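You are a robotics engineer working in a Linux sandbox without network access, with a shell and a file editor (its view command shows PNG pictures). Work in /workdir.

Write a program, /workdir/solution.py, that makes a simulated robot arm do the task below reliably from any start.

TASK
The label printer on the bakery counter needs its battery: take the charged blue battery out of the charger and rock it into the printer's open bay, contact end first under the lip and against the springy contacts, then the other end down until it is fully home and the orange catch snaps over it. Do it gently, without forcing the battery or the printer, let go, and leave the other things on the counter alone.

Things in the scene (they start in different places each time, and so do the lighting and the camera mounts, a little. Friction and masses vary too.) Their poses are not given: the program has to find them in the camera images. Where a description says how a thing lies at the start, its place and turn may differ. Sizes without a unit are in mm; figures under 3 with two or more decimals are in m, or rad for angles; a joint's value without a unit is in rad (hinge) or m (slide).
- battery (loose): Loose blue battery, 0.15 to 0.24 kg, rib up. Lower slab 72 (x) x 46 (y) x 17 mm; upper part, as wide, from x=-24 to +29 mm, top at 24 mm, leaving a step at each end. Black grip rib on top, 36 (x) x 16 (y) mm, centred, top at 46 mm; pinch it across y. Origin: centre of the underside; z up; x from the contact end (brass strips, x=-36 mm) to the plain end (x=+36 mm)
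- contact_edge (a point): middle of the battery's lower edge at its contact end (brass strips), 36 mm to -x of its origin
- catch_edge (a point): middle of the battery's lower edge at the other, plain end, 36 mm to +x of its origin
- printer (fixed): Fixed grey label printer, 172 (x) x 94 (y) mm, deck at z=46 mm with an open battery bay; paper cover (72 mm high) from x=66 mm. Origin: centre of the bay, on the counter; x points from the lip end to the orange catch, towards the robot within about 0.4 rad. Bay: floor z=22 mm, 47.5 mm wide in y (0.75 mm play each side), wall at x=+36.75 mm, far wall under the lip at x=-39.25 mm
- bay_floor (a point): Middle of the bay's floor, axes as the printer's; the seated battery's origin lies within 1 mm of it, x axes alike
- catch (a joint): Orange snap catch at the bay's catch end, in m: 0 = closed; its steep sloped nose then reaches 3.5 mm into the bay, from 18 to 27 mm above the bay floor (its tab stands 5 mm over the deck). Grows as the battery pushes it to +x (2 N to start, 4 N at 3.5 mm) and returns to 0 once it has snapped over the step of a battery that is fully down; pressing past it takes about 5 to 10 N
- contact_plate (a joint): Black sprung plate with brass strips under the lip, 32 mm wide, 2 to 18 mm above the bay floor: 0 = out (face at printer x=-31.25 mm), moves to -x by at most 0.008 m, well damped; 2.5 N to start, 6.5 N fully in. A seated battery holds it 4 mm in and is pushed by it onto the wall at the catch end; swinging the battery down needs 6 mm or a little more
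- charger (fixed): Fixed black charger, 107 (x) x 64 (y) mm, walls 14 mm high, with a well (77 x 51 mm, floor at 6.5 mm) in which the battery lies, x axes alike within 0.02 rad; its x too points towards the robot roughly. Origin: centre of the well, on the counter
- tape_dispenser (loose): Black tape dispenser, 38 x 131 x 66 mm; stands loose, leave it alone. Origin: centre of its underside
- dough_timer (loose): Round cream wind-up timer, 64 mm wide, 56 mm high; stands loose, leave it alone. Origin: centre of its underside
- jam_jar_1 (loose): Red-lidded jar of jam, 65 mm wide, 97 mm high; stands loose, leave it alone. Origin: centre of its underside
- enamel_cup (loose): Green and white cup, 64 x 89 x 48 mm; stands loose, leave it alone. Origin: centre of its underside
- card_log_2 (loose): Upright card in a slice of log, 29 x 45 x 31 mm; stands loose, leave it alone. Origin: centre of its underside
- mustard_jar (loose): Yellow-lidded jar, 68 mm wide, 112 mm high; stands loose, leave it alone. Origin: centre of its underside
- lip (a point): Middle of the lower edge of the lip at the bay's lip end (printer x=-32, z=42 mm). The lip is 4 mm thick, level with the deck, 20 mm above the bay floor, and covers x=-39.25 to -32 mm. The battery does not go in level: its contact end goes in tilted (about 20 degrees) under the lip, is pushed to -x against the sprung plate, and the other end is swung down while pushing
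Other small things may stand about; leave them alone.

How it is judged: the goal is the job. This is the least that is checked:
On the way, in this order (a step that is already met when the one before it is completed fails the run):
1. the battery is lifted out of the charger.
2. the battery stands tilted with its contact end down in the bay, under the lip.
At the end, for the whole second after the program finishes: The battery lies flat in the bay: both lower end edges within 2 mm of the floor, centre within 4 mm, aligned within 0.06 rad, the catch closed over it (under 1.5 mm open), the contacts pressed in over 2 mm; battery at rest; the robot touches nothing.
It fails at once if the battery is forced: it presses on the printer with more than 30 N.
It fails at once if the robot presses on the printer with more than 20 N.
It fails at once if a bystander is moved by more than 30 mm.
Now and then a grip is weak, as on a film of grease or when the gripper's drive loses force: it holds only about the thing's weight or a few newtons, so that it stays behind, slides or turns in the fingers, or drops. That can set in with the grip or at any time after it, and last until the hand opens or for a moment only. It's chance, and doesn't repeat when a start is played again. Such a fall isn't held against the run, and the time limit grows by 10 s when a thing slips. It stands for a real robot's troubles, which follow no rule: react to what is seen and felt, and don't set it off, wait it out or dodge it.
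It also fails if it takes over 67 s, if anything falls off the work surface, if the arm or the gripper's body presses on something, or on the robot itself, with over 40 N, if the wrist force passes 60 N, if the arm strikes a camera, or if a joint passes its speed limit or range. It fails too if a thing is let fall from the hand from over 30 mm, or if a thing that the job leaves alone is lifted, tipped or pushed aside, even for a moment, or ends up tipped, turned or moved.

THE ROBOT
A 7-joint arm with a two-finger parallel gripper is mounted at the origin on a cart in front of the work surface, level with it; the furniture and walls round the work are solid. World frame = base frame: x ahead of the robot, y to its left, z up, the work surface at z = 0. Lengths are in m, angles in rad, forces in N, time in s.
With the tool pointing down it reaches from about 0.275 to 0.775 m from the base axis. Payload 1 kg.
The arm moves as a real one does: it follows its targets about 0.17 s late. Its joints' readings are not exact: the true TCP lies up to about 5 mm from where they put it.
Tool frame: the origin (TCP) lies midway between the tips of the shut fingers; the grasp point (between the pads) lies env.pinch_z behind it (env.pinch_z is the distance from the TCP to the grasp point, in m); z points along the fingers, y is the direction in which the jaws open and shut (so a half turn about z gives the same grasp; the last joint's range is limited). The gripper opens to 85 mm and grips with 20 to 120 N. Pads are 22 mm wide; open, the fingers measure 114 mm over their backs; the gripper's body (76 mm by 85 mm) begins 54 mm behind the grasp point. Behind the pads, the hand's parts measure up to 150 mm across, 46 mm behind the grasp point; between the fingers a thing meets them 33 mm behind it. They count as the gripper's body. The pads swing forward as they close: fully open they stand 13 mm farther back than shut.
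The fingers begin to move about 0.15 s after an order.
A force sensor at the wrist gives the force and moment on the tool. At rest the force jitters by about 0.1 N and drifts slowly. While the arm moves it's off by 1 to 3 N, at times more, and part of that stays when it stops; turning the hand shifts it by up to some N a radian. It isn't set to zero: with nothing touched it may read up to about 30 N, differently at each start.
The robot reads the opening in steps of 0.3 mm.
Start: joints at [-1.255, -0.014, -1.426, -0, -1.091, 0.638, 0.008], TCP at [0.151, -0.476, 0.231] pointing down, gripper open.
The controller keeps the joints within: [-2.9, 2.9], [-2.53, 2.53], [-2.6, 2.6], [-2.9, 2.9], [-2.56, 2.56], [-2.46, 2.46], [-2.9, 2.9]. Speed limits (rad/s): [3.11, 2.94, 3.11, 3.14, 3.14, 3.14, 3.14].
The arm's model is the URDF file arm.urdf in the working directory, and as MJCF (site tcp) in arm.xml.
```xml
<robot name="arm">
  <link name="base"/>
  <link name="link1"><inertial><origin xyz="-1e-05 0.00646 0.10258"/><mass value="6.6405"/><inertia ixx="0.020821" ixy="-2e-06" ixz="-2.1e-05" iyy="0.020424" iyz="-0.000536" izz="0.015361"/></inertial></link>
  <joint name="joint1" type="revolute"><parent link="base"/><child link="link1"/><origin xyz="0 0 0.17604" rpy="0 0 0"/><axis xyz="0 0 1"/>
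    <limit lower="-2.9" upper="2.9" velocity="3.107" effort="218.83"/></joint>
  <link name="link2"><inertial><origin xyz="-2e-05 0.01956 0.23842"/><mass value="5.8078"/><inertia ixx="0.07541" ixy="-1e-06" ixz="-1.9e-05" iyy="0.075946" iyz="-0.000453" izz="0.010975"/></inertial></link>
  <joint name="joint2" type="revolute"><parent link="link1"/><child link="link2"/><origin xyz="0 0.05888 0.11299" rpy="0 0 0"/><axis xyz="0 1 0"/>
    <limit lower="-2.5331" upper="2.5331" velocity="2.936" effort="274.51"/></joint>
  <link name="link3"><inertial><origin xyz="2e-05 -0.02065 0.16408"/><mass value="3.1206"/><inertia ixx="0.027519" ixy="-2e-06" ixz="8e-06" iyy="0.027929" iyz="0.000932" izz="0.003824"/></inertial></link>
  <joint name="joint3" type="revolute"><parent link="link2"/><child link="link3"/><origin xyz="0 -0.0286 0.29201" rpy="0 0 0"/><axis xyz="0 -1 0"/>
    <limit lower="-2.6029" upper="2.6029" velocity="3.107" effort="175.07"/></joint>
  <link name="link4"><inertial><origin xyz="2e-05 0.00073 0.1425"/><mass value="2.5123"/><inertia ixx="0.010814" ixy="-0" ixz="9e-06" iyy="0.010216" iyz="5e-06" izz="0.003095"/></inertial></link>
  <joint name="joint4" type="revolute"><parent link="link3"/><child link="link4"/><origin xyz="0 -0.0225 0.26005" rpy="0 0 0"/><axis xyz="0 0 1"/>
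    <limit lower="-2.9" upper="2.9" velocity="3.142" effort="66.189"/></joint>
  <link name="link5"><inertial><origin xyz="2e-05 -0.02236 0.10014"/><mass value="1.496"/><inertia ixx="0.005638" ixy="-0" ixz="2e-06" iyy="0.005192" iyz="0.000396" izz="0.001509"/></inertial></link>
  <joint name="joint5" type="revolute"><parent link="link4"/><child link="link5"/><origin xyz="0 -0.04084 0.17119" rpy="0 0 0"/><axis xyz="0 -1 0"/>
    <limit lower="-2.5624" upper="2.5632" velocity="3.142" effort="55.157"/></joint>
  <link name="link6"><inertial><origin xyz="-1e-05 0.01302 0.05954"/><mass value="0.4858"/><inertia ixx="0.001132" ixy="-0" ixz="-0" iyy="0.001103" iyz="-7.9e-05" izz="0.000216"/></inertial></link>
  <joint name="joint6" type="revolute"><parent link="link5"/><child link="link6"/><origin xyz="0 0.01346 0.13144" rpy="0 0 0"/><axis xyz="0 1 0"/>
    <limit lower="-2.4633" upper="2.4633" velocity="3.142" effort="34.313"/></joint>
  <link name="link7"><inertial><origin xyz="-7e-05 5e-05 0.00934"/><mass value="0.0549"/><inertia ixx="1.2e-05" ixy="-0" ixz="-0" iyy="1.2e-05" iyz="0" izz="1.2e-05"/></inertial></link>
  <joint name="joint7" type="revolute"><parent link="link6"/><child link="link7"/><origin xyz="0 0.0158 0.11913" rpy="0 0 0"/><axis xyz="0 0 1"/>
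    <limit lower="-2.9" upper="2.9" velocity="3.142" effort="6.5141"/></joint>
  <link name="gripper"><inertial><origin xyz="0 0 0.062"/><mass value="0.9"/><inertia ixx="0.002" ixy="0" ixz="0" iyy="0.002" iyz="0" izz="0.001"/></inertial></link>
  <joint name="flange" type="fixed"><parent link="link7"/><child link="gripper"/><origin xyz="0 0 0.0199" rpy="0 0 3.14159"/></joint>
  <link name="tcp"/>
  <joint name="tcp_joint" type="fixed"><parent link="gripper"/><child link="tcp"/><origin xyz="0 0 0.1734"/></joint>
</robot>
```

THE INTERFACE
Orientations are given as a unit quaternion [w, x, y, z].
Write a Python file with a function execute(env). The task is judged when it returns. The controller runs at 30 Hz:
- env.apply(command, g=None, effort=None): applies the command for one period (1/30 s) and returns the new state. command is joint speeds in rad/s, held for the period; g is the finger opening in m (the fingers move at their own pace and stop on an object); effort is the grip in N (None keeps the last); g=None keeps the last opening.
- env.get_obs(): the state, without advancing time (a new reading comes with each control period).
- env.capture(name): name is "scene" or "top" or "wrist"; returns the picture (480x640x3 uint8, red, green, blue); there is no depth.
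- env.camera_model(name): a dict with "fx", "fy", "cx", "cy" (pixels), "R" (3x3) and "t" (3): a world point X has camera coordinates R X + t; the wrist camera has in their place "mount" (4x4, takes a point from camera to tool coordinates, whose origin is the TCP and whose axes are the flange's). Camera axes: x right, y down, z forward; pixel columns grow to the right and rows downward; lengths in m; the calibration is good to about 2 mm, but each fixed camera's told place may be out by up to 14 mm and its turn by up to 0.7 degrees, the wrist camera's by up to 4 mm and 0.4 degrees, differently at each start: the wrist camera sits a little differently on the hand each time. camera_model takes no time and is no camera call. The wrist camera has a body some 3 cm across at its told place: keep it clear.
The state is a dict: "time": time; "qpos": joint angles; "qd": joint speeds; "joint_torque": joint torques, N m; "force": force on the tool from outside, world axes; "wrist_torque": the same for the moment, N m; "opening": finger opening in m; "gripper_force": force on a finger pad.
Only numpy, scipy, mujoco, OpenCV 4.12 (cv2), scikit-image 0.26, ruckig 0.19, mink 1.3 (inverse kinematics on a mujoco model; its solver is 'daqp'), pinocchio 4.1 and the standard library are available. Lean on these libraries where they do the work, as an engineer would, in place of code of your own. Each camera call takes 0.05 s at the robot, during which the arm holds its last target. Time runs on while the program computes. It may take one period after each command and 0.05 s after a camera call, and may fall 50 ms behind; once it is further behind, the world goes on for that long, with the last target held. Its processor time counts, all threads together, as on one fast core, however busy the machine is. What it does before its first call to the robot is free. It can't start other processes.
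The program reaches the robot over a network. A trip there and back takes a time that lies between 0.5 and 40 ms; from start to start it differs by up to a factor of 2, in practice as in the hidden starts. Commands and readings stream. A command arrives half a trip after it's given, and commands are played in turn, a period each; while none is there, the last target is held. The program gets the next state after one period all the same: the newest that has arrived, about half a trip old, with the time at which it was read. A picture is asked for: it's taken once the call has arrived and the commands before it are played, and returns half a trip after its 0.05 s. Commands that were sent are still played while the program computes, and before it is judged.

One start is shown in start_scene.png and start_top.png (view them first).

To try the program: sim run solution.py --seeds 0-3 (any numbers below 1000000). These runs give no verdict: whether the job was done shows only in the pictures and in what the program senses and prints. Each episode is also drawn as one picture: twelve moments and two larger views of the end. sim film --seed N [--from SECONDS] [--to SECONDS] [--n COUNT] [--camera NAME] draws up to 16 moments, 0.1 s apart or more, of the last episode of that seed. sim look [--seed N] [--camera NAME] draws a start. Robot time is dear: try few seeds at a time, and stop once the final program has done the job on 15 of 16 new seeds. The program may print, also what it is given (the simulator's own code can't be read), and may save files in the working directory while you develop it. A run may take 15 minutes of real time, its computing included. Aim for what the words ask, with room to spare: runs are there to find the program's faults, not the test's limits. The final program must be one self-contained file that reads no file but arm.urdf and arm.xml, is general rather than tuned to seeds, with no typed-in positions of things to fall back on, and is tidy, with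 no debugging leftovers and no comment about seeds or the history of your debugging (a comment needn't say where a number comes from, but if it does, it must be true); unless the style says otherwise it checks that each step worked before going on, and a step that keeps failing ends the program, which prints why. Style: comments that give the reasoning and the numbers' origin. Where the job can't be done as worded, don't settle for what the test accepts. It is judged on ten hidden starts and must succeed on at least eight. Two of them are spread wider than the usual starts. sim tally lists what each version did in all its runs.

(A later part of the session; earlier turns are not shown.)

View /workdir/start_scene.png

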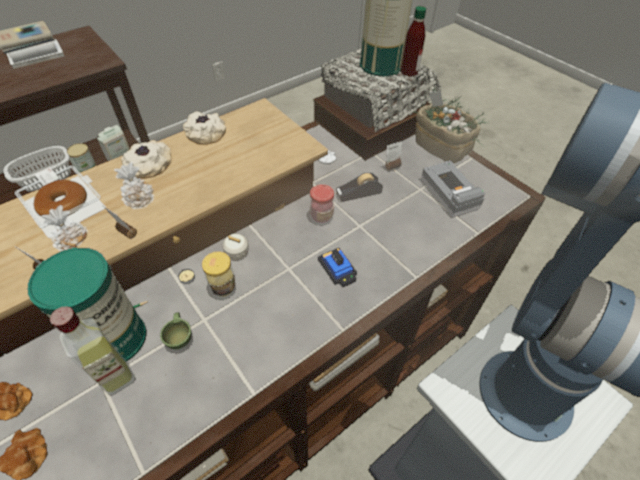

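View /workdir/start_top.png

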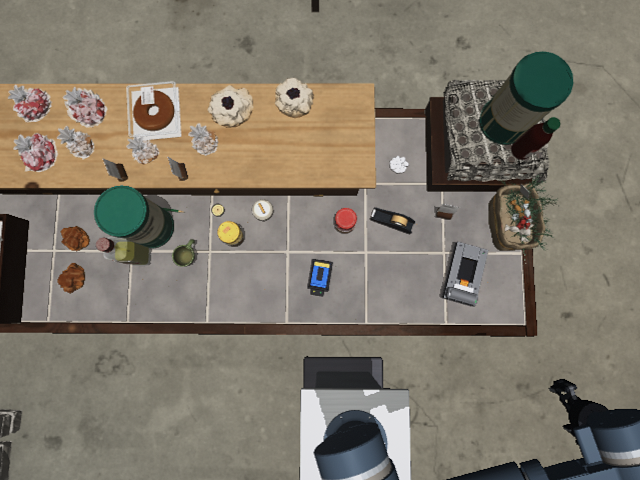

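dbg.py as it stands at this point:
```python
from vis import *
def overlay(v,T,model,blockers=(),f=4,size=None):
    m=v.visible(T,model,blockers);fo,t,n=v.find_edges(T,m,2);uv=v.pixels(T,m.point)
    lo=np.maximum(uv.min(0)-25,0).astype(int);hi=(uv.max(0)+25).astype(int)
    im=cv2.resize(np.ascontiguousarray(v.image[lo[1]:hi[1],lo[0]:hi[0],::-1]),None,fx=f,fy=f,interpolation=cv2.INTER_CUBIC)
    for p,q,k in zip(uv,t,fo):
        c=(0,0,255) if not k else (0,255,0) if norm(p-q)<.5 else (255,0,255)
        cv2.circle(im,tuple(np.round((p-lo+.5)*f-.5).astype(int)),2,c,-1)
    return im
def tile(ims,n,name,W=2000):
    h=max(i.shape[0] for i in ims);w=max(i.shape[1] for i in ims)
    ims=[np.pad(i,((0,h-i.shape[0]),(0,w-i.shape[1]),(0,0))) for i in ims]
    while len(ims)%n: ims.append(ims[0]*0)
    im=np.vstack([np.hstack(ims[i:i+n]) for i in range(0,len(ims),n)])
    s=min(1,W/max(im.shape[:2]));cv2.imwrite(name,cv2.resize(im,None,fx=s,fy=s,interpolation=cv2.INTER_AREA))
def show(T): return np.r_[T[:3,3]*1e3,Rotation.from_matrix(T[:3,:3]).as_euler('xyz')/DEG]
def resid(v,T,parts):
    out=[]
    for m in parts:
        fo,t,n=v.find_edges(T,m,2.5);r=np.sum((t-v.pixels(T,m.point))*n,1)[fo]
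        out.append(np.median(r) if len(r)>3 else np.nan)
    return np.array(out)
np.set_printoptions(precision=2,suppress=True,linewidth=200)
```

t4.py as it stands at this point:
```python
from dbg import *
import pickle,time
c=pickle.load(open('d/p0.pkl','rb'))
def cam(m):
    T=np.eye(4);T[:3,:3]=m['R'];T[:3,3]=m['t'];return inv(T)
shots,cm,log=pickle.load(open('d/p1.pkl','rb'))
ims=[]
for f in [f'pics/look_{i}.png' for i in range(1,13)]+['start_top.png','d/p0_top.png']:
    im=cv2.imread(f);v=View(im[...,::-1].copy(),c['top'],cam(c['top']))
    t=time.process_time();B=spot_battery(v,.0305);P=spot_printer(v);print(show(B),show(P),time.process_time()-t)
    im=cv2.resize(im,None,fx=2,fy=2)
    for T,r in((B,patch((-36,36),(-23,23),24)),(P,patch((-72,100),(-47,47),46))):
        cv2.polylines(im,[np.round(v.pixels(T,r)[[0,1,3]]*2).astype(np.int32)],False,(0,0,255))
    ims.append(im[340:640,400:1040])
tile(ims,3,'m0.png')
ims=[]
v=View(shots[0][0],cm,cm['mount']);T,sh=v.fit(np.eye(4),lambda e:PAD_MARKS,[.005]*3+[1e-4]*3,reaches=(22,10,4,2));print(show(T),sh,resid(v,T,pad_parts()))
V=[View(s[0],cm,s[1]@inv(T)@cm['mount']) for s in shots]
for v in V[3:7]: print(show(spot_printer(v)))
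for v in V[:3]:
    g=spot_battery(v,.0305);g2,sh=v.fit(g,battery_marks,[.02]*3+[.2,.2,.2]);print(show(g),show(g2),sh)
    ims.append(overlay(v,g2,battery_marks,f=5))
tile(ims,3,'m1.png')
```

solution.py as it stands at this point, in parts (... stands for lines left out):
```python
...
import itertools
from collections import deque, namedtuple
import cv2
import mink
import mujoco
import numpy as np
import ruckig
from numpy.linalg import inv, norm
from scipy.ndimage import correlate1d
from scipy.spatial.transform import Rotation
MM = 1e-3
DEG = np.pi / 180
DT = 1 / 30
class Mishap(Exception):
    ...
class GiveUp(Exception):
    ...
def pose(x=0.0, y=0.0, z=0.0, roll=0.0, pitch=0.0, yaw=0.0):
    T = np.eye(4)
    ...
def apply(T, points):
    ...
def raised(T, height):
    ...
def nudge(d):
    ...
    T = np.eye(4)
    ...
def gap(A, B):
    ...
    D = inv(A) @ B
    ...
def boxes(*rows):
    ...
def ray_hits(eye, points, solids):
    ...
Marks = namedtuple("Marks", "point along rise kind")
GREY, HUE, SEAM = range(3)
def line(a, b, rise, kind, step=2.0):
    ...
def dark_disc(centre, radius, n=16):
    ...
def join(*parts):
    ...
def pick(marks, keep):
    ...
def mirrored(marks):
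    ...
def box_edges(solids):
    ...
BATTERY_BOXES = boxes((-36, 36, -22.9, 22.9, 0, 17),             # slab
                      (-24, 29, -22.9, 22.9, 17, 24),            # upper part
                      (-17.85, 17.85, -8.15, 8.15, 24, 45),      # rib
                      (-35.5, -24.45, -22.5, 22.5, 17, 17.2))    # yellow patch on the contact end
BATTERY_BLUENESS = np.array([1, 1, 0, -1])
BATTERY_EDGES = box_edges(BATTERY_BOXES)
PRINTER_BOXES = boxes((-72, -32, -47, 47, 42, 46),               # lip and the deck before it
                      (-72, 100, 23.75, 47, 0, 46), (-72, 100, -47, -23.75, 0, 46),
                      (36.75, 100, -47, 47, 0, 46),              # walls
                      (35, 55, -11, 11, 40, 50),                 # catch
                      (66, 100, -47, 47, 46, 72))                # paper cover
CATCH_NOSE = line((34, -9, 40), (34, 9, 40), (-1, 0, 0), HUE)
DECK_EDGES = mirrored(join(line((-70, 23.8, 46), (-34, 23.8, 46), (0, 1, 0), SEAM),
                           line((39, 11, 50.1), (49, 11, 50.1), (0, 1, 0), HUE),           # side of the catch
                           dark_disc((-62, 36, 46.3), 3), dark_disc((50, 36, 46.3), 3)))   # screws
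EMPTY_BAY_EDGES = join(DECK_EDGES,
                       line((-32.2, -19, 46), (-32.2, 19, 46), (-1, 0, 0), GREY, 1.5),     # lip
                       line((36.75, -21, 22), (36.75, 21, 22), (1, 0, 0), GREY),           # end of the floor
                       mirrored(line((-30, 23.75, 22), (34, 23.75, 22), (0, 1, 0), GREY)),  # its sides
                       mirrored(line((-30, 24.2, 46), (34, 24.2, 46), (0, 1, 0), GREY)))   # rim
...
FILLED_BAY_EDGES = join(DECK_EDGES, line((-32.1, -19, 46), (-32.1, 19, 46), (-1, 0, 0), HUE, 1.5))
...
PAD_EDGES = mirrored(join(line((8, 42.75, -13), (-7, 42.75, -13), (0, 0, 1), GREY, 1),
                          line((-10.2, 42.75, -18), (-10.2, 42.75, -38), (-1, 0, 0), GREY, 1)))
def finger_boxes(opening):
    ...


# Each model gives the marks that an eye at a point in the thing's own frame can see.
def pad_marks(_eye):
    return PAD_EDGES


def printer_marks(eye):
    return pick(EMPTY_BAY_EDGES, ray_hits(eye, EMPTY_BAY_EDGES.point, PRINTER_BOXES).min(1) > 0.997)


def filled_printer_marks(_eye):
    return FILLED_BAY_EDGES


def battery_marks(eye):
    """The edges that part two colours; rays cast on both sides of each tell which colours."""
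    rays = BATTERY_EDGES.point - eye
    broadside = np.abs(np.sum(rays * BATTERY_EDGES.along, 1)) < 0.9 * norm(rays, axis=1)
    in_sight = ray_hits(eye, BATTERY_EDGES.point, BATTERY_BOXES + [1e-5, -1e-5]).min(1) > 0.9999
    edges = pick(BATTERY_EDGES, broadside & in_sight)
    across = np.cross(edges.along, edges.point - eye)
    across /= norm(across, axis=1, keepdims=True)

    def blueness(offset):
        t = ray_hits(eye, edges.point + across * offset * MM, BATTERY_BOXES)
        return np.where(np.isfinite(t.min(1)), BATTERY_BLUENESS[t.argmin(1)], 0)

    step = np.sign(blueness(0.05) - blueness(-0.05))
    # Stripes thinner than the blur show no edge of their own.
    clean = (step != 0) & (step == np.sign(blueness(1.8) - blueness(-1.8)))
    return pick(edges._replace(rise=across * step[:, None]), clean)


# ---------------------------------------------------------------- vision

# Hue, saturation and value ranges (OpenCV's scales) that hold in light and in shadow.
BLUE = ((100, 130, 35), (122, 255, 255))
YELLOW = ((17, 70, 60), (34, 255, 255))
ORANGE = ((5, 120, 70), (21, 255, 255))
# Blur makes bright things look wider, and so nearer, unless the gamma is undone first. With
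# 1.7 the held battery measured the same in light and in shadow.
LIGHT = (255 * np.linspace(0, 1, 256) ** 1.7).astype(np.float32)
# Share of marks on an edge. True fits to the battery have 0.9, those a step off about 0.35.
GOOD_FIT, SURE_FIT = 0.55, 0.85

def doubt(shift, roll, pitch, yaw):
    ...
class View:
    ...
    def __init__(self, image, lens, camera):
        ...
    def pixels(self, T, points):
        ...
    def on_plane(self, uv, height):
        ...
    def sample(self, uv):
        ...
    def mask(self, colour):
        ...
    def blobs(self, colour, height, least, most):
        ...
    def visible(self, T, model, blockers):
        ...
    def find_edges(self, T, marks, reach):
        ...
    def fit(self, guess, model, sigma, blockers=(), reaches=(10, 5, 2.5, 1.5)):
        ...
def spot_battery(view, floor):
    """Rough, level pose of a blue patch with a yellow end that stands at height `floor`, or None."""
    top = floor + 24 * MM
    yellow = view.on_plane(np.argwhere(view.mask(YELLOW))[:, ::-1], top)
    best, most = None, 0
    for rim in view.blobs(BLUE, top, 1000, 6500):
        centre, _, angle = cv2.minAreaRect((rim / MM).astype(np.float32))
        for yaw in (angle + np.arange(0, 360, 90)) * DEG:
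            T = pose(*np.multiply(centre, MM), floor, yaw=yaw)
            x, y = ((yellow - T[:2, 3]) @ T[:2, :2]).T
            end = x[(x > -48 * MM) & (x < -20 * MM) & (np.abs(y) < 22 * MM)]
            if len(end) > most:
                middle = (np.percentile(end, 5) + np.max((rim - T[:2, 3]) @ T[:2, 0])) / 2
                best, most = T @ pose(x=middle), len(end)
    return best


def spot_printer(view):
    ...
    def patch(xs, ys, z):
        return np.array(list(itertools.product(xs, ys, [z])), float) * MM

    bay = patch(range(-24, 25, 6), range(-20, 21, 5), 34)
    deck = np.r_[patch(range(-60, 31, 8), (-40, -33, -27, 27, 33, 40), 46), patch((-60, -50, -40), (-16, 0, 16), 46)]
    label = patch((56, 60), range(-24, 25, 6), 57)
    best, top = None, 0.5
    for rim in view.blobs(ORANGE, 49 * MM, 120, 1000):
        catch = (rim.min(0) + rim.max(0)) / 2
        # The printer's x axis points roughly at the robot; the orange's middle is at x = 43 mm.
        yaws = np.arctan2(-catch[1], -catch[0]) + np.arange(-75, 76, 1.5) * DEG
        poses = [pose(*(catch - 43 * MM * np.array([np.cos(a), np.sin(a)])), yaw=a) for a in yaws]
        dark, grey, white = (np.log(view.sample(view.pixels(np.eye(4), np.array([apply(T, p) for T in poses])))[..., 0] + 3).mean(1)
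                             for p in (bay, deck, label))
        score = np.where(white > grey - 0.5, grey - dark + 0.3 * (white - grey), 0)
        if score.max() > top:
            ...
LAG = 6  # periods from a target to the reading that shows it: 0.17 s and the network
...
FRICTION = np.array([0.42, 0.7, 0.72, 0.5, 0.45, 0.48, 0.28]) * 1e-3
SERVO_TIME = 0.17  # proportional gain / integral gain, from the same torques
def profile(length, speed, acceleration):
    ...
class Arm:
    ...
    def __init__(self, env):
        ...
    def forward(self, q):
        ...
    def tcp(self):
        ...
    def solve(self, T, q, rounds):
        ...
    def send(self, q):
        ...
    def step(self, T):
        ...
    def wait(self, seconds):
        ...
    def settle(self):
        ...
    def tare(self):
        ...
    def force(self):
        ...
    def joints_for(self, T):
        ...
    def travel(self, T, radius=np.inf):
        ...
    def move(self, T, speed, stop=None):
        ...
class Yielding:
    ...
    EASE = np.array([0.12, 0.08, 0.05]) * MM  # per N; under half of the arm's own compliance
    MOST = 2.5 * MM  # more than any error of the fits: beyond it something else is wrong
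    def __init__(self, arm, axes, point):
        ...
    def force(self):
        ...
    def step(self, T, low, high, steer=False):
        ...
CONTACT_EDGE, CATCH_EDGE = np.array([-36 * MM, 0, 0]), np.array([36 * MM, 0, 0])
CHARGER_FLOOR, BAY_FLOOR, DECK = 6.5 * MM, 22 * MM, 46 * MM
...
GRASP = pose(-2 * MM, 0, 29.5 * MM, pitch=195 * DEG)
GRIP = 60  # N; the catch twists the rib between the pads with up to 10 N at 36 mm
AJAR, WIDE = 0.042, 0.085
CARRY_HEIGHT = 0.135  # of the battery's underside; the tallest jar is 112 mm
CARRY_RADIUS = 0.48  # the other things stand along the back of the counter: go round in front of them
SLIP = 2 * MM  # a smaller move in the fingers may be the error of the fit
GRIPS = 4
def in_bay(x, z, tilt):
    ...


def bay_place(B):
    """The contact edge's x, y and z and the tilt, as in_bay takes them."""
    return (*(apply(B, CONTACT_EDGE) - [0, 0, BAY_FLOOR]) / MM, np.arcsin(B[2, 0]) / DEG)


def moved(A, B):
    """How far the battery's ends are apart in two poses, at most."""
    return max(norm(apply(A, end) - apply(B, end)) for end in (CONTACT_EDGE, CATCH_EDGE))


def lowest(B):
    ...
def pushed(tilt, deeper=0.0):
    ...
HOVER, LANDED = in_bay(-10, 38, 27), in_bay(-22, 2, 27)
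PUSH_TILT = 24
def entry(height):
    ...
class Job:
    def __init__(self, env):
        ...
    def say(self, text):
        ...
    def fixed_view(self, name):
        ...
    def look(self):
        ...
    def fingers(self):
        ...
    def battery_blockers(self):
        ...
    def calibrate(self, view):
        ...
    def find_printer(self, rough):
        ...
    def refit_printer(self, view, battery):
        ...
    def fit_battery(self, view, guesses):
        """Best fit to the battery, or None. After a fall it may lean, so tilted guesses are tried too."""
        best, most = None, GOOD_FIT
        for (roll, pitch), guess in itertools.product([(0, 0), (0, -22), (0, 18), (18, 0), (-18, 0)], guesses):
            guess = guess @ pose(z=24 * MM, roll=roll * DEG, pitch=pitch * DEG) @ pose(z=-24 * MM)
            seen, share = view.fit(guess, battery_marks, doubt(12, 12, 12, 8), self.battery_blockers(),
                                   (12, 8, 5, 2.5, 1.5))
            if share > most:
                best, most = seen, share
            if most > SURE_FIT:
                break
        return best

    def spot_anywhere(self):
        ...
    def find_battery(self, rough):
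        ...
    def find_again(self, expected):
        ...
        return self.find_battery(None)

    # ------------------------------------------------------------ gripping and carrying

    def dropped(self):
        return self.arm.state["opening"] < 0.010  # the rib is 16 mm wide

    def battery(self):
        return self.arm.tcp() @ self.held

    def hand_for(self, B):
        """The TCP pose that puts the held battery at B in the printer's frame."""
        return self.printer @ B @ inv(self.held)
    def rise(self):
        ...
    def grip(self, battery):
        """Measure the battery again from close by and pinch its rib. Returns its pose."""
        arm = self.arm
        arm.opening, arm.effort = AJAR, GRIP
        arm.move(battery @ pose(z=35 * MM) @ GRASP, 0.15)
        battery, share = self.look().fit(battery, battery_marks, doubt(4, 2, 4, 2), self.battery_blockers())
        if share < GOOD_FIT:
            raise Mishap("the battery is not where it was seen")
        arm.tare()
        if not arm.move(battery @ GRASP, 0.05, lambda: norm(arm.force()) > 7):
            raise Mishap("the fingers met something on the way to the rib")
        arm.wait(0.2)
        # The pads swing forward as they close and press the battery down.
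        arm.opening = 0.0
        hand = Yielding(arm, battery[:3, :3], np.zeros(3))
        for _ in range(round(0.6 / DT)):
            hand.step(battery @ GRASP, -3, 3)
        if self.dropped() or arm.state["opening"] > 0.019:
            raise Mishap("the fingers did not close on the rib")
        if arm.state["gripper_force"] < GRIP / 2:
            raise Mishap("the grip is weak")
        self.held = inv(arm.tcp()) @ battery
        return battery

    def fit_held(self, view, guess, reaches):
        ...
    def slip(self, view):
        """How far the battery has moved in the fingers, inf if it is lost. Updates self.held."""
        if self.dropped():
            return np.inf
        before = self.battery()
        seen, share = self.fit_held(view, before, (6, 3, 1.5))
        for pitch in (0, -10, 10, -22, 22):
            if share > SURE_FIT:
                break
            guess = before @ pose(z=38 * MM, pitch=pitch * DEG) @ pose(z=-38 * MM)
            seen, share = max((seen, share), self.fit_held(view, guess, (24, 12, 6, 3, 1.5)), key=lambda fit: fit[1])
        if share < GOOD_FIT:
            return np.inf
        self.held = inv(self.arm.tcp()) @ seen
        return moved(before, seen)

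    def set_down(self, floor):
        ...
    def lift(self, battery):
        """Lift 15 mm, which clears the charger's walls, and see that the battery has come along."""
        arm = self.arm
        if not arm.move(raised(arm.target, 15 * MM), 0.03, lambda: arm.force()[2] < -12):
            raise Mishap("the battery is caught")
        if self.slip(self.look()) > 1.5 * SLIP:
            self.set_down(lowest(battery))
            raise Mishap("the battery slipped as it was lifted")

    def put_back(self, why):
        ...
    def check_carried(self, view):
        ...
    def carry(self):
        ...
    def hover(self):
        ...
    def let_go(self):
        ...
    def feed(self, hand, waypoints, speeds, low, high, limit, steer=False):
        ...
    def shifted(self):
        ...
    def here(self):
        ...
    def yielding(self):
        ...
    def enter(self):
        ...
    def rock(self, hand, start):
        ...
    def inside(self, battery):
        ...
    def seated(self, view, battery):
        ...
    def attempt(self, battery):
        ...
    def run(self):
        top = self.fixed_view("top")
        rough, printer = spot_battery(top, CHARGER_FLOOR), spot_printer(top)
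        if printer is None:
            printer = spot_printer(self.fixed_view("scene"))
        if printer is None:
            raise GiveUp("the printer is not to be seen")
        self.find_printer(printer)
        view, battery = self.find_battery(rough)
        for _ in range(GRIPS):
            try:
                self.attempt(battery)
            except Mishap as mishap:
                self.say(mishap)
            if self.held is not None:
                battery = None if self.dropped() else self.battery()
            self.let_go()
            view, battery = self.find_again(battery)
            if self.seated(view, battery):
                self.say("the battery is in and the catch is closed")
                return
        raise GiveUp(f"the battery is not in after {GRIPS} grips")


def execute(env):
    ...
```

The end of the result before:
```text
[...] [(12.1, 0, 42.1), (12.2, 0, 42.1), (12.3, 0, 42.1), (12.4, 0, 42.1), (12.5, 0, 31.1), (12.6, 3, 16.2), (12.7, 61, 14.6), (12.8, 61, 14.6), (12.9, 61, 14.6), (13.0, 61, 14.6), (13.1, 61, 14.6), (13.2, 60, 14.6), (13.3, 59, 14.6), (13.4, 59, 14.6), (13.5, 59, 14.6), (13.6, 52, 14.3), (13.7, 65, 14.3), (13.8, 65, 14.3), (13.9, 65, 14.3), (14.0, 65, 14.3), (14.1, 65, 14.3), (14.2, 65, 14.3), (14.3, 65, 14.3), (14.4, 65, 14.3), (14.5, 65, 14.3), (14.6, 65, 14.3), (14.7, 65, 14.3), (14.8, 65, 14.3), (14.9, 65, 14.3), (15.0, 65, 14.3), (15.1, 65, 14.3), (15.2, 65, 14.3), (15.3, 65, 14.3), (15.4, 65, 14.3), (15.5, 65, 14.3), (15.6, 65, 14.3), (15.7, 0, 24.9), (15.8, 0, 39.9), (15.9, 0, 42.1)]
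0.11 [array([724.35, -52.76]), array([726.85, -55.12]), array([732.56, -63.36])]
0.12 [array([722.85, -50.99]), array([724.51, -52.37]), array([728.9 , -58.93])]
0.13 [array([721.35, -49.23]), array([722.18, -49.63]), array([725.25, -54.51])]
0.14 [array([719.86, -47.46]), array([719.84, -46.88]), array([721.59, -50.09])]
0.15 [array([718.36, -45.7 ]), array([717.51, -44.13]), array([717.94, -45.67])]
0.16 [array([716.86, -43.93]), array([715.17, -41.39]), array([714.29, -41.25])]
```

```bash
cd /workdir; python - <<'E'
s=open('solution.py').read()
def rep(a,b):
    global s
    assert s.count(a)==1,(s.count(a),a);s=s.replace(a,b)
rep('''        arm.move(battery @ pose(z=35 * MM) @ GRASP, 0.15)
        battery, share = self.look().fit(battery, battery_marks, doubt(4, 2, 4, 2), self.battery_blockers())
''','''        # Shadows beside the rib feign over a degree of roll; one that really leans has far more.
        roll = np.arcsin(battery[2, 1]) / DEG
        level = abs(roll) < 3.5
        if level:
            battery = tipped(battery, -roll, 0, 24)
        arm.move(battery @ pose(z=35 * MM) @ GRASP, 0.15)
        sigma = doubt(4, 0.2 if level else 2, 4, 2)
        battery, share = self.look().fit(battery, battery_marks, sigma, self.battery_blockers())
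''')
rep('''def moved(A, B):''','''def tipped(B, roll, pitch, height):
    """The battery turned by these degrees about the point `height` mm over its origin."""
    return B @ pose(z=height * MM, roll=roll * DEG, pitch=pitch * DEG) @ pose(z=-height * MM)


def moved(A, B):''')
rep('''            guess = guess @ pose(z=24 * MM, roll=roll * DEG, pitch=pitch * DEG) @ pose(z=-24 * MM)
            seen, share = view.fit(guess, battery_marks, doubt(12, 12, 12, 8), self.battery_blockers(),
                                   (12, 8, 5, 2.5, 1.5))''','''            seen, share = view.fit(tipped(guess, roll, pitch, 24), battery_marks, doubt(12, 12, 12, 8),
                                   self.battery_blockers(), (12, 8, 5, 2.5, 1.5))''')
rep('''            guess = before @ pose(z=38 * MM, pitch=pitch * DEG) @ pose(z=-38 * MM)
            seen, share = max((seen, share), self.fit_held(view, guess, (24, 12, 6, 3, 1.5)), key=lambda fit: fit[1])''','''            other = self.fit_held(view, tipped(before, 0, pitch, 38), (24, 12, 6, 3, 1.5))
            seen, share = max((seen, share), other, key=lambda fit: fit[1])''')
rep('''        if arm.state["gripper_force"] < GRIP / 2:''','''        if self.weak():''')
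rep('''    def battery(self):''','''    def weak(self):
        return self.arm.state["gripper_force"] < GRIP / 2

    def battery(self):''')
rep("> 1.5 * SLIP:","> 1.5 * SLIP or self.weak():")
rep("the battery slipped as it was lifted","the grip did not hold as the battery was lifted")
rep("GRIPS = 4","GRIPS = 6  # in all\nPRESSES = 3  # grips that get as far as pressing it home; more would not fit in the time")
rep('''        for _ in range(GRIPS):
            try:
                self.attempt(battery)
''','''        presses = 0
        for _ in range(GRIPS):
            try:
                self.attempt(battery)
                presses += 1
''')
rep('''                return
        raise GiveUp(f"the battery is not in after''','''                return
            if presses == PRESSES:
                raise GiveUp(f"the catch is not seen closed after {PRESSES} presses")
        raise GiveUp(f"the battery is not in after''')
open('solution.py','w').write(s)
E
for s in $(seq 13 44); do sim look --seed $s --camera top >/dev/null; done
cat > t14.py <<'E'
from dbg import *
import solution as S,pickle,glob
c=pickle.load(open('d/p0.pkl','rb'));T=np.eye(4);T[:3,:3]=c['top']['R'];T[:3,3]=c['top']['t'];ims=[]
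def patch(xs,ys,z): return np.array(list(itertools.product(xs,ys,[z])),float)*MM
def hsv(v,T,p):
    uv=np.round(v.pixels(T,p)).astype(int);return np.median(cv2.cvtColor(v.image,cv2.COLOR_RGB2HSV)[uv[:,1],uv[:,0]],0)
def cols(v,B,P): return np.r_[hsv(v,B,patch((-15,0,15),(-15,15),24)) if B is not None else [np.nan]*3,hsv(v,B,patch((-30,),(-12,0,12),17)) if B is not None else [np.nan]*3,hsv(v,P,patch((41,44,47),(-4,0,4),50)) if P is not None else [np.nan]*3]
R=[]
for i in range(1,45):
    im=cv2.imread(f'pics/look_{i}.png');v=S.View(im[...,::-1].copy(),c['top'],inv(T));B=S.spot_battery(v,.0065);P=S.spot_printer(v)
    if B is None or P is None: print('miss',i);continue
    R.append(np.r_[cols(v,B,P),show(B)[[0,1]],show(B)[5]%360,show(P)[[0,1]],show(P)[5]%360])
    for X,r in((B,patch((-36,36),(-23,23),24)),(P,patch((-72,100),(-47,47),46))): cv2.polylines(im,[np.round(v.pixels(X,r)[[0,1,3]]).astype(np.int32)],False,(0,0,255))
    if i>12: ims.append(im[165:325,180:530])
print(np.min(R,0));print(np.max(R,0));tile([cv2.resize(i,None,fx=1.4,fy=1.4) for i in ims],4,'m0.png')
R=[]
for fn in glob.glob('d/log_*'):
    L=pickle.load(open(fn,'rb'));f=[f for f in L['fits'] if f['model']=='printer_marks'][0];R.append(cols(S.View(L['imgs'][f['img']],L['lens'],f['cam']),None,f['T']))
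    f=[f for f in L['fits'] if f['model']=='battery_marks'][0];R.append(cols(S.View(L['imgs'][f['img']],L['lens'],f['cam']),f['T'],None))
print(np.nanmin(R,0));print(np.nanmax(R,0))
E
python t14.py
```

View /workdir/m0.png

```text
[ 106.    143.5   175.     17.    105.    134.     11.    142.    220.    435.81 -303.52  138.    456.58 -319.25  156.96]
[111.5  202.5  249.    30.   164.   255.    22.   201.   255.   660.36 345.16 216.48 637.44 340.   202.47]
[108.  152.5 104.5  19.   82.  170.   11.  153.  107. ]
[110.  171.5 222.   30.  135.  247.   19.  176.  245. ]
```

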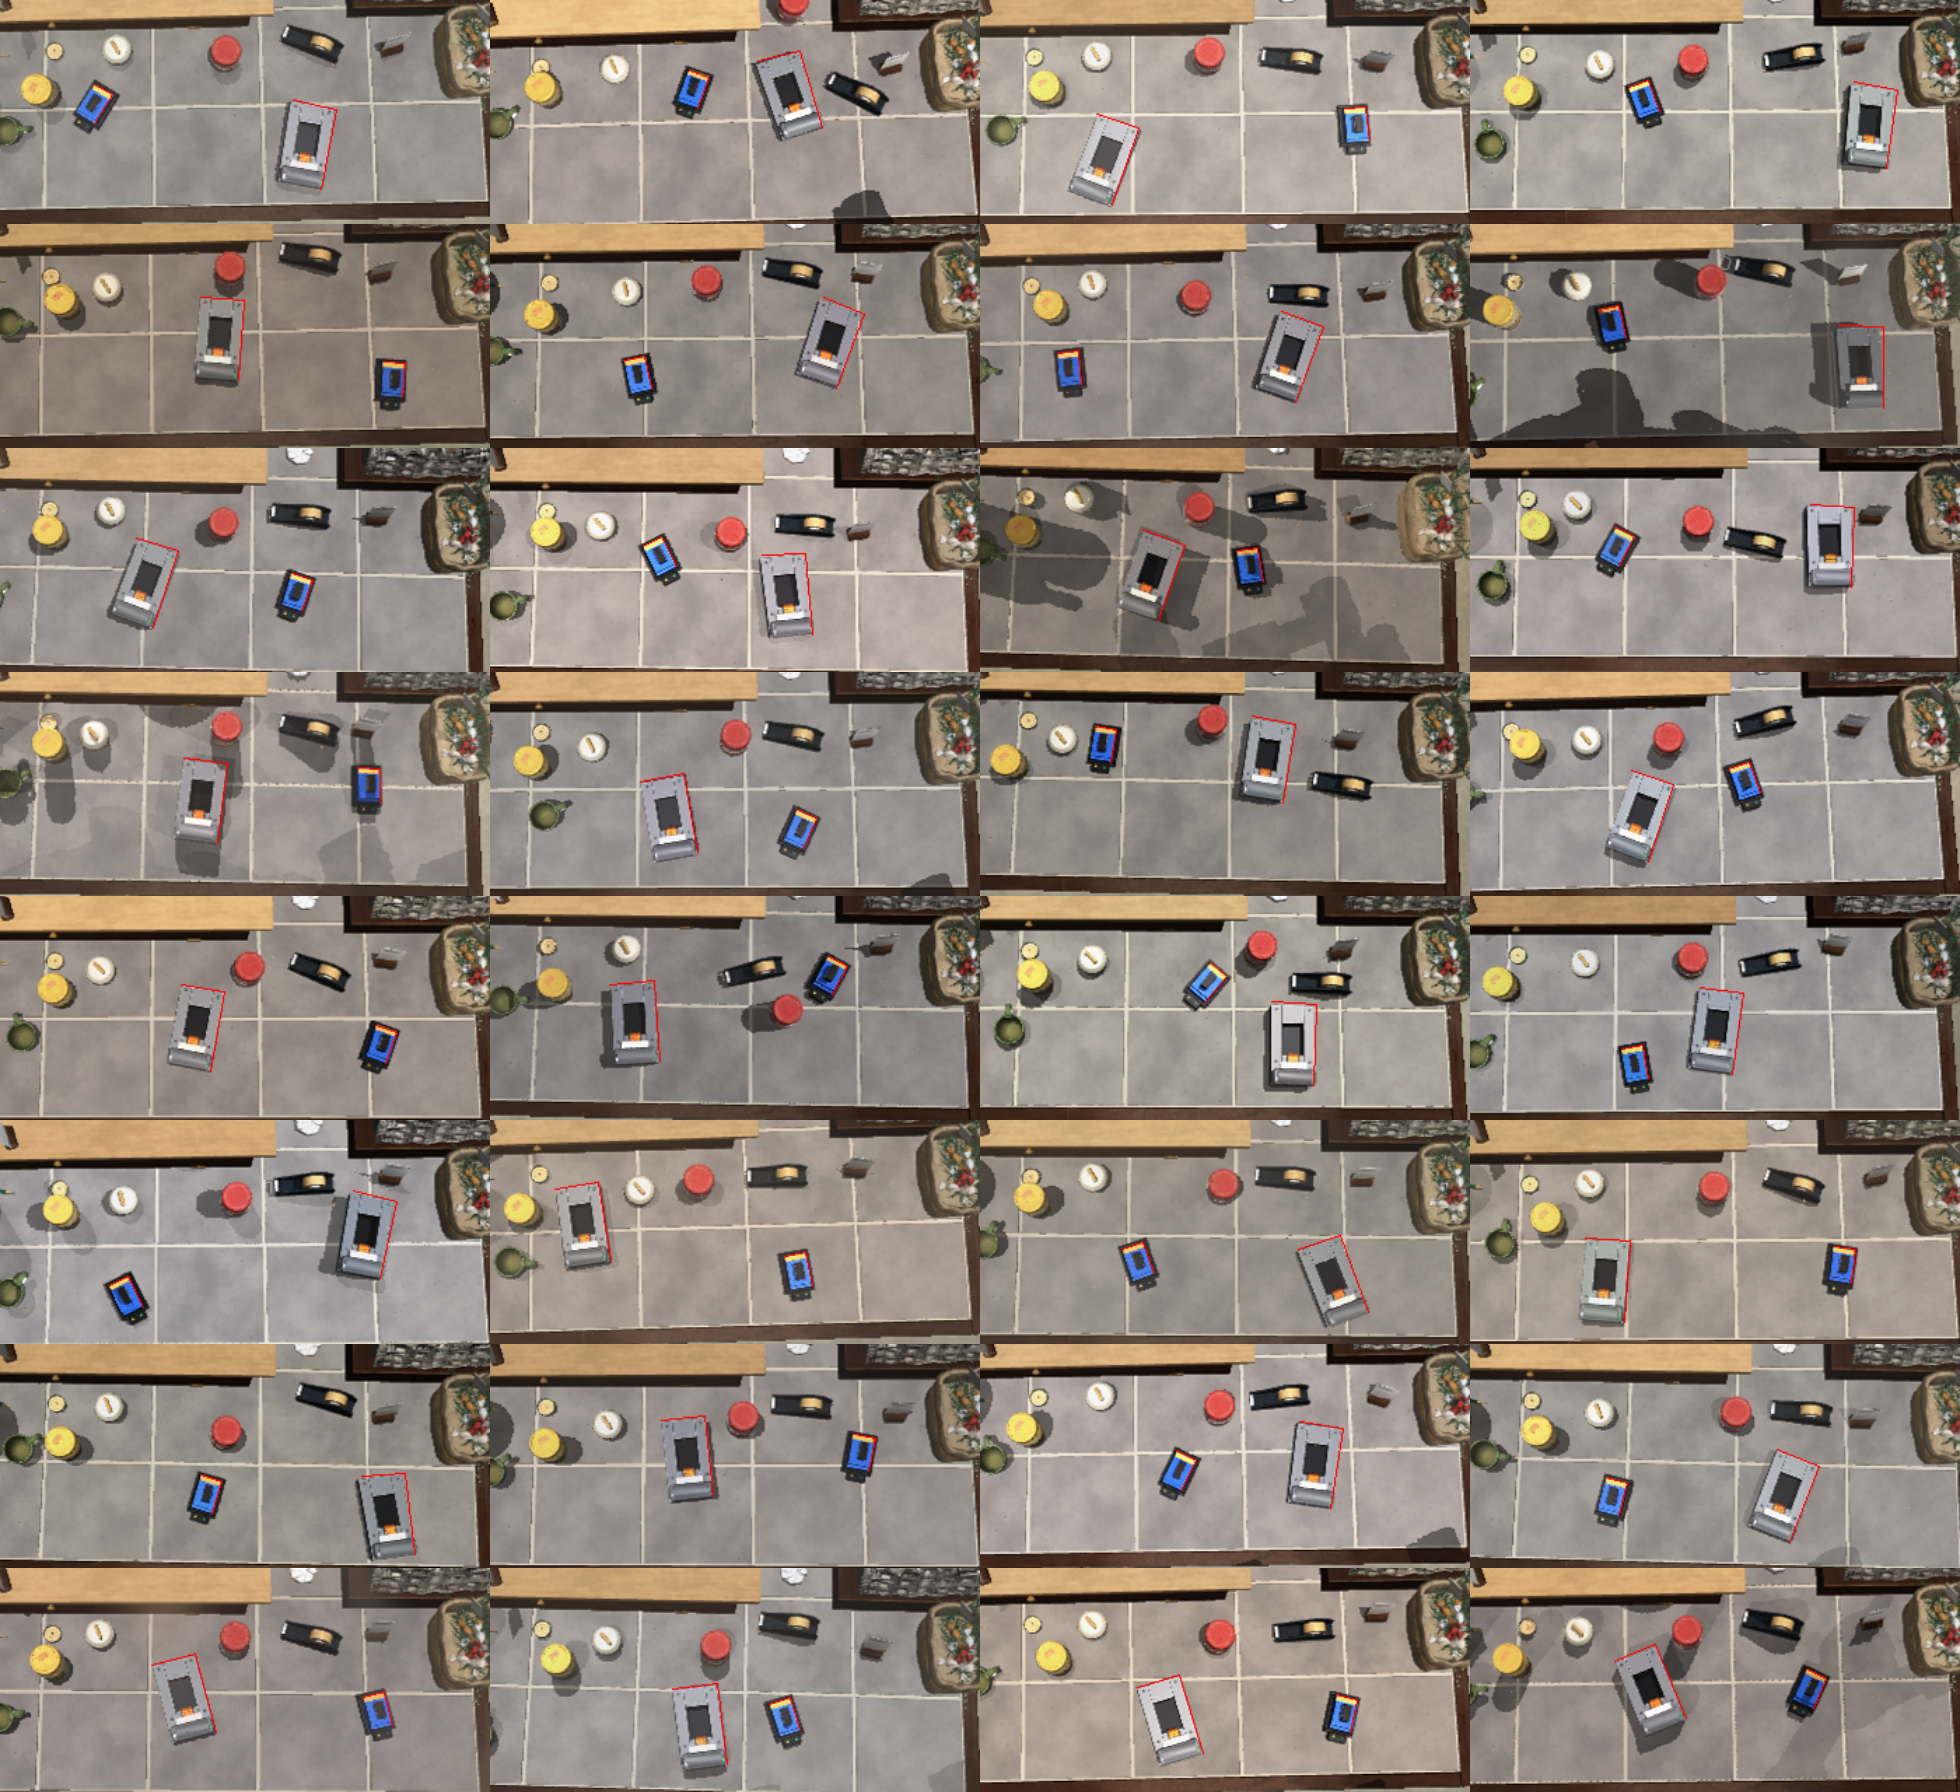

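```bash
cd /workdir; python - <<'E'
s=open('solution.py').read()
def rep(a,b):
    global s
    assert s.count(a)==1,(s.count(a),a);s=s.replace(a,b)
rep('''BLUE = ((100, 130, 35), (122, 255, 255))
YELLOW = ((17, 70, 60), (34, 255, 255))
ORANGE = ((5, 120, 70), (21, 255, 255))''','''BLUE = ((98, 110, 35), (122, 255, 255))
YELLOW = ((13, 55, 50), (40, 255, 255))
ORANGE = ((5, 115, 60), (27, 255, 255))''')
rep("            end = x[(x > -48 * MM) & (x < -20 * MM) & (np.abs(y) < 22 * MM)]","            # Only the patch's outer parts count, since the catch, 22 mm wide, can look yellow too.\n            end = x[(x > -48 * MM) & (x < -20 * MM) & (np.abs(y) > 13 * MM) & (np.abs(y) < 22 * MM)]")
open('solution.py','w').write(s)
s=s.replace("        if score.max() > top:","        k=score.argmax();DBG.append((round(float(score.max()),2),round(float(white[k]-grey[k]),2)))\n        if score.max() > top:")+"\nDBG=[]\n"
open('sdbg.py','w').write(s)
E
cat > t15.py <<'E'
from dbg import *
import sdbg as S,pickle,glob,time
c=pickle.load(open('d/p0.pkl','rb'));T=np.eye(4);T[:3,:3]=c['top']['R'];T[:3,3]=c['top']['t']
for i in range(1,45):
    im=cv2.imread(f'pics/look_{i}.png');v=S.View(im[...,::-1].copy(),c['top'],inv(T));S.DBG.clear();t=time.process_time();B=S.spot_battery(v,.0065);P=S.spot_printer(v);print(i,sorted(S.DBG)[::-1][:3],round(show(B)[5]%360),round(time.process_time()-t,2))
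for fn in glob.glob('d/log_*')+glob.glob('d/flt_*'):
    L=pickle.load(open(fn,'rb'));f=[f for f in L['fits'] if f['model']=='printer_marks'][0];S.DBG.clear();P=S.spot_printer(S.View(L['imgs'][f['img']],L['lens'],f['cam']));o=[fn,sorted(S.DBG)[::-1][:3],gap(f['T'],P)[[0,1,5]]/[MM,MM,DEG]]
    B=[f for f in L['fits'] if f['model']=='battery_marks']
    for f in (B[0],B[-1]): o.append(gap(f['T'],S.spot_battery(S.View(L['imgs'][f['img']],L['lens'],f['cam']),f['T'][2,3]))[[0,1,5]]/[MM,MM,DEG])
    print(*o)
E
python t15.py
```

```text
1 [(2.47, 0.84), (0.15, -0.13), (0.1, 0.73)] 191 0.18
2 [(2.53, 0.7), (0.84, -0.28), (0.16, -0.14)] 162 0.16
3 [(1.76, 0.48), (0.56, -0.49), (0.26, -0.44)] 156 0.06
4 [(2.21, 0.42), (0.49, -0.48), (0.13, -0.07)] 186 0.04
5 [(2.22, 0.55), (0.46, -0.47), (0.44, -0.49)] 142 0.06
6 [(1.73, 0.44), (0.62, 0.96), (0.17, -0.16)] 169 0.06
7 [(2.06, 0.9), (0.58, -0.43), (0.57, -0.46)] 194 0.06
8 [(2.06, 0.22), (0.9, 1.16), (0.3, -0.45)] 175 0.06
9 [(2.23, 0.33), (0.17, 0.13), (0.17, -0.37)] 216 0.06
10 [(1.91, 0.53), (0.53, -0.39), (0.35, 0.0)] 199 0.04
11 [(2.73, 1.04), (0.73, -0.47), (0.48, 0.59)] 138 0.04
12 [(1.92, 0.63), (0.77, -0.46), (0.18, 0.03)] 141 0.04
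13 [(1.52, 0.52), (0.52, -0.48), (0.11, -0.17)] 147 0.04
14 [(2.25, 0.77), (1.2, 0.11), (0.9, 1.04)] 161 0.05
15 [(1.5, 0.31), (0.67, -0.49), (0.03, 0.24)] 181 0.04
16 [(2.38, 0.56), (0.36, -0.49), (0.31, -0.16)] 200 0.06
17 [(1.79, 0.78), (0.16, 0.68), (0.13, -0.18)] 175 0.04
18 [(2.5, 0.71), (0.18, 1.16), (0.08, 0.07)] 192 0.05
19 [(2.19, 0.72), (0.65, -0.47), (0.54, -0.47)] 186 0.05
20 [(1.69, 1.21), (1.27, 0.01), (1.05, -0.48)] 192 0.04
21 [(1.78, 0.7), (0.57, -0.49), (0.18, 0.02)] 161 0.04
22 [(2.11, 0.48), (0.56, -0.49), (0.53, -0.41)] 205 0.05
23 [(2.82, 0.93), (1.12, 1.29), (0.8, -0.03)] 187 0.31
24 [(2.34, 0.35), (0.85, -0.25), (0.25, -0.38)] 153 0.06
25 [(2.17, 0.74), (0.3, 0.68), (0.18, -0.47)] 178 0.02
26 [(1.65, 0.59), (0.64, -0.43), (0.27, 0.08)] 155 0.03
27 [(2.63, 0.66), (0.66, -0.46), (0.55, -0.47)] 172 0.05
28 [(2.13, 0.47), (0.4, -0.48), (0.08, -0.07)] 197 0.04
29 [(2.31, 0.74), (0.31, -0.46), (0.1, -0.22)] 161 0.03
30 [(2.3, 0.9), (0.45, -0.48), (0.37, -0.05)] 150 0.04
31 [(1.85, 0.34), (0.56, 0.07), (0.47, -0.49)] 140 0.03
32 [(2.37, 0.5), (0.67, -0.49), (0.34, -0.48)] 190 0.03
33 [(2.77, 0.78), (0.59, -0.42), (0.32, -0.48)] 206 0.04
34 [(1.84, 0.55), (0.57, -0.46), (0.49, -0.46)] 188 0.04
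35 [(1.96, 0.74), (0.75, -0.49), (0.65, 0.93)] 198 0.03
36 [(2.07, 0.58), (0.67, -0.24), (0.49, -0.49)] 171 0.04
37 [(2.45, 0.85), (0.81, 1.11), (0.38, -0.48)] 163 0.04
38 [(2.05, 0.69), (0.61, -0.49), (0.52, -0.21)] 169 0.04
39 [(2.15, 0.62), (0.99, -0.48), (0.92, 1.07)] 153 0.04
40 [(1.97, 0.54), (0.52, -0.47), (0.47, -0.3)] 166 0.04
41 [(1.37, 0.62), (0.71, 0.9), (0.7, -0.07)] 192 0.04
42 [(1.71, 0.5), (0.05, 0.02)] 196 0.02
43 [(1.85, 0.3), (0.82, 1.07), (0.55, 0.24)] 167 0.04
44 [(2.88, 0.8), (0.61, -0.43), (0.42, 0.92)] 155 0.03
d/log_9d63.pkl [(1.82, 0.35), (0.1, -0.27)] [-1.02  0.77 -0.23] [-0.53 -0.04  0.45] [ 0.36 -0.02  0.42]
d/log_d37f.pkl [(1.56, -0.14), (0.15, 0.68)] [-1.2  -0.89  1.2 ] [-0.18 -0.12  0.27] [ 0.56 -0.11 -0.07]
d/log_cd63.pkl [(1.5, -0.21), (0.03, -0.19)] [-0.89 -0.2   0.79] [-0.78  0.05 -0.22] [0.36 0.01 0.17]
d/log_d0bb.pkl [(1.53, 0.31), (0.11, 0.73)] [-0.86  0.2  -0.14] [-0.15  0.18 -0.07] [ 0.37 -0.24 -0.3 ]
d/log_0325.pkl [(1.86, 0.74), (-0.1, 0.31)] [-1.31 -0.83  1.12] [-0.7   0.17  0.02] [ 0.27 -0.34  0.18]
d/log_d5be.pkl [(2.06, 0.55), (1.27, 0.89)] [-1.02 -0.    0.75] [-0.64  0.    0.03] [ 0.7  -0.21 -0.03]
d/log_9b82.pkl [(2.1, 0.72), (0.26, -0.23), (0.0, 2.09)] [-1.44 -0.6   0.79] [-0.41  0.1   0.45] [ 0.53 -0.14 -0.13]
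d/log_8344.pkl [(1.43, -0.14)] [-0.98  0.6  -0.32] [-0.7  -0.17 -0.1 ] [ 0.74 -0.31 -0.16]
d/log_b2df.pkl [(1.82, 0.48), (0.35, -0.24)] [-0.74 -0.02  0.71] [-0.34 -0.02 -0.11] [ 0.55 -0.02  0.11]
d/log_e851.pkl [(1.6, 0.38), (0.0, -0.58)] [-1.15  1.15 -1.09] [-0.48 -0.57 -0.02] [ 0.72  0.   -0.22]
d/log_bc4c.pkl [(1.91, 1.16), (0.14, -0.49), (0.03, 0.91)] [-1.38 -1.09  1.13] [-0.66  0.05 -0.44] [ 0.56 -0.43 -0.36]
d/flt_d0bb.pkl [(1.53, 0.31), (0.11, 0.73)] [-0.86  0.2  -0.14] [-0.15  0.18 -0.07] [ 0.42 -0.21 -0.35]
d/flt_8344.pkl [(1.43, -0.14)] [-0.98  0.6  -0.32] [-0.7  -0.17 -0.1 ] [ 0.69 -0.28 -0.08]
d/flt_9d63.pkl [(1.82, 0.35), (0.1, -0.27)] [-1.02  0.77 -0.23] [-0.53 -0.04  0.45] [ 0.26 -0.11 -0.18]
d/flt_e851.pkl [(1.6, 0.38), (0.0, -0.58)] [-1.15  1.15 -1.09] [-0.48 -0.57 -0.02] [ 0.64 -0.06  0.02]
d/flt_cd63.pkl [(1.5, -0.21), (0.03, -0.19)] [-0.89 -0.2   0.79] [-0.78  0.05 -0.22] [-0.92 -0.29 -0.08]
d/flt_d37f.pkl [(1.56, -0.14), (0.15, 0.68)] [-1.2  -0.89  1.2 ] [-0.18 -0.12  0.27] [ 0.84 -0.22  0.43]
```

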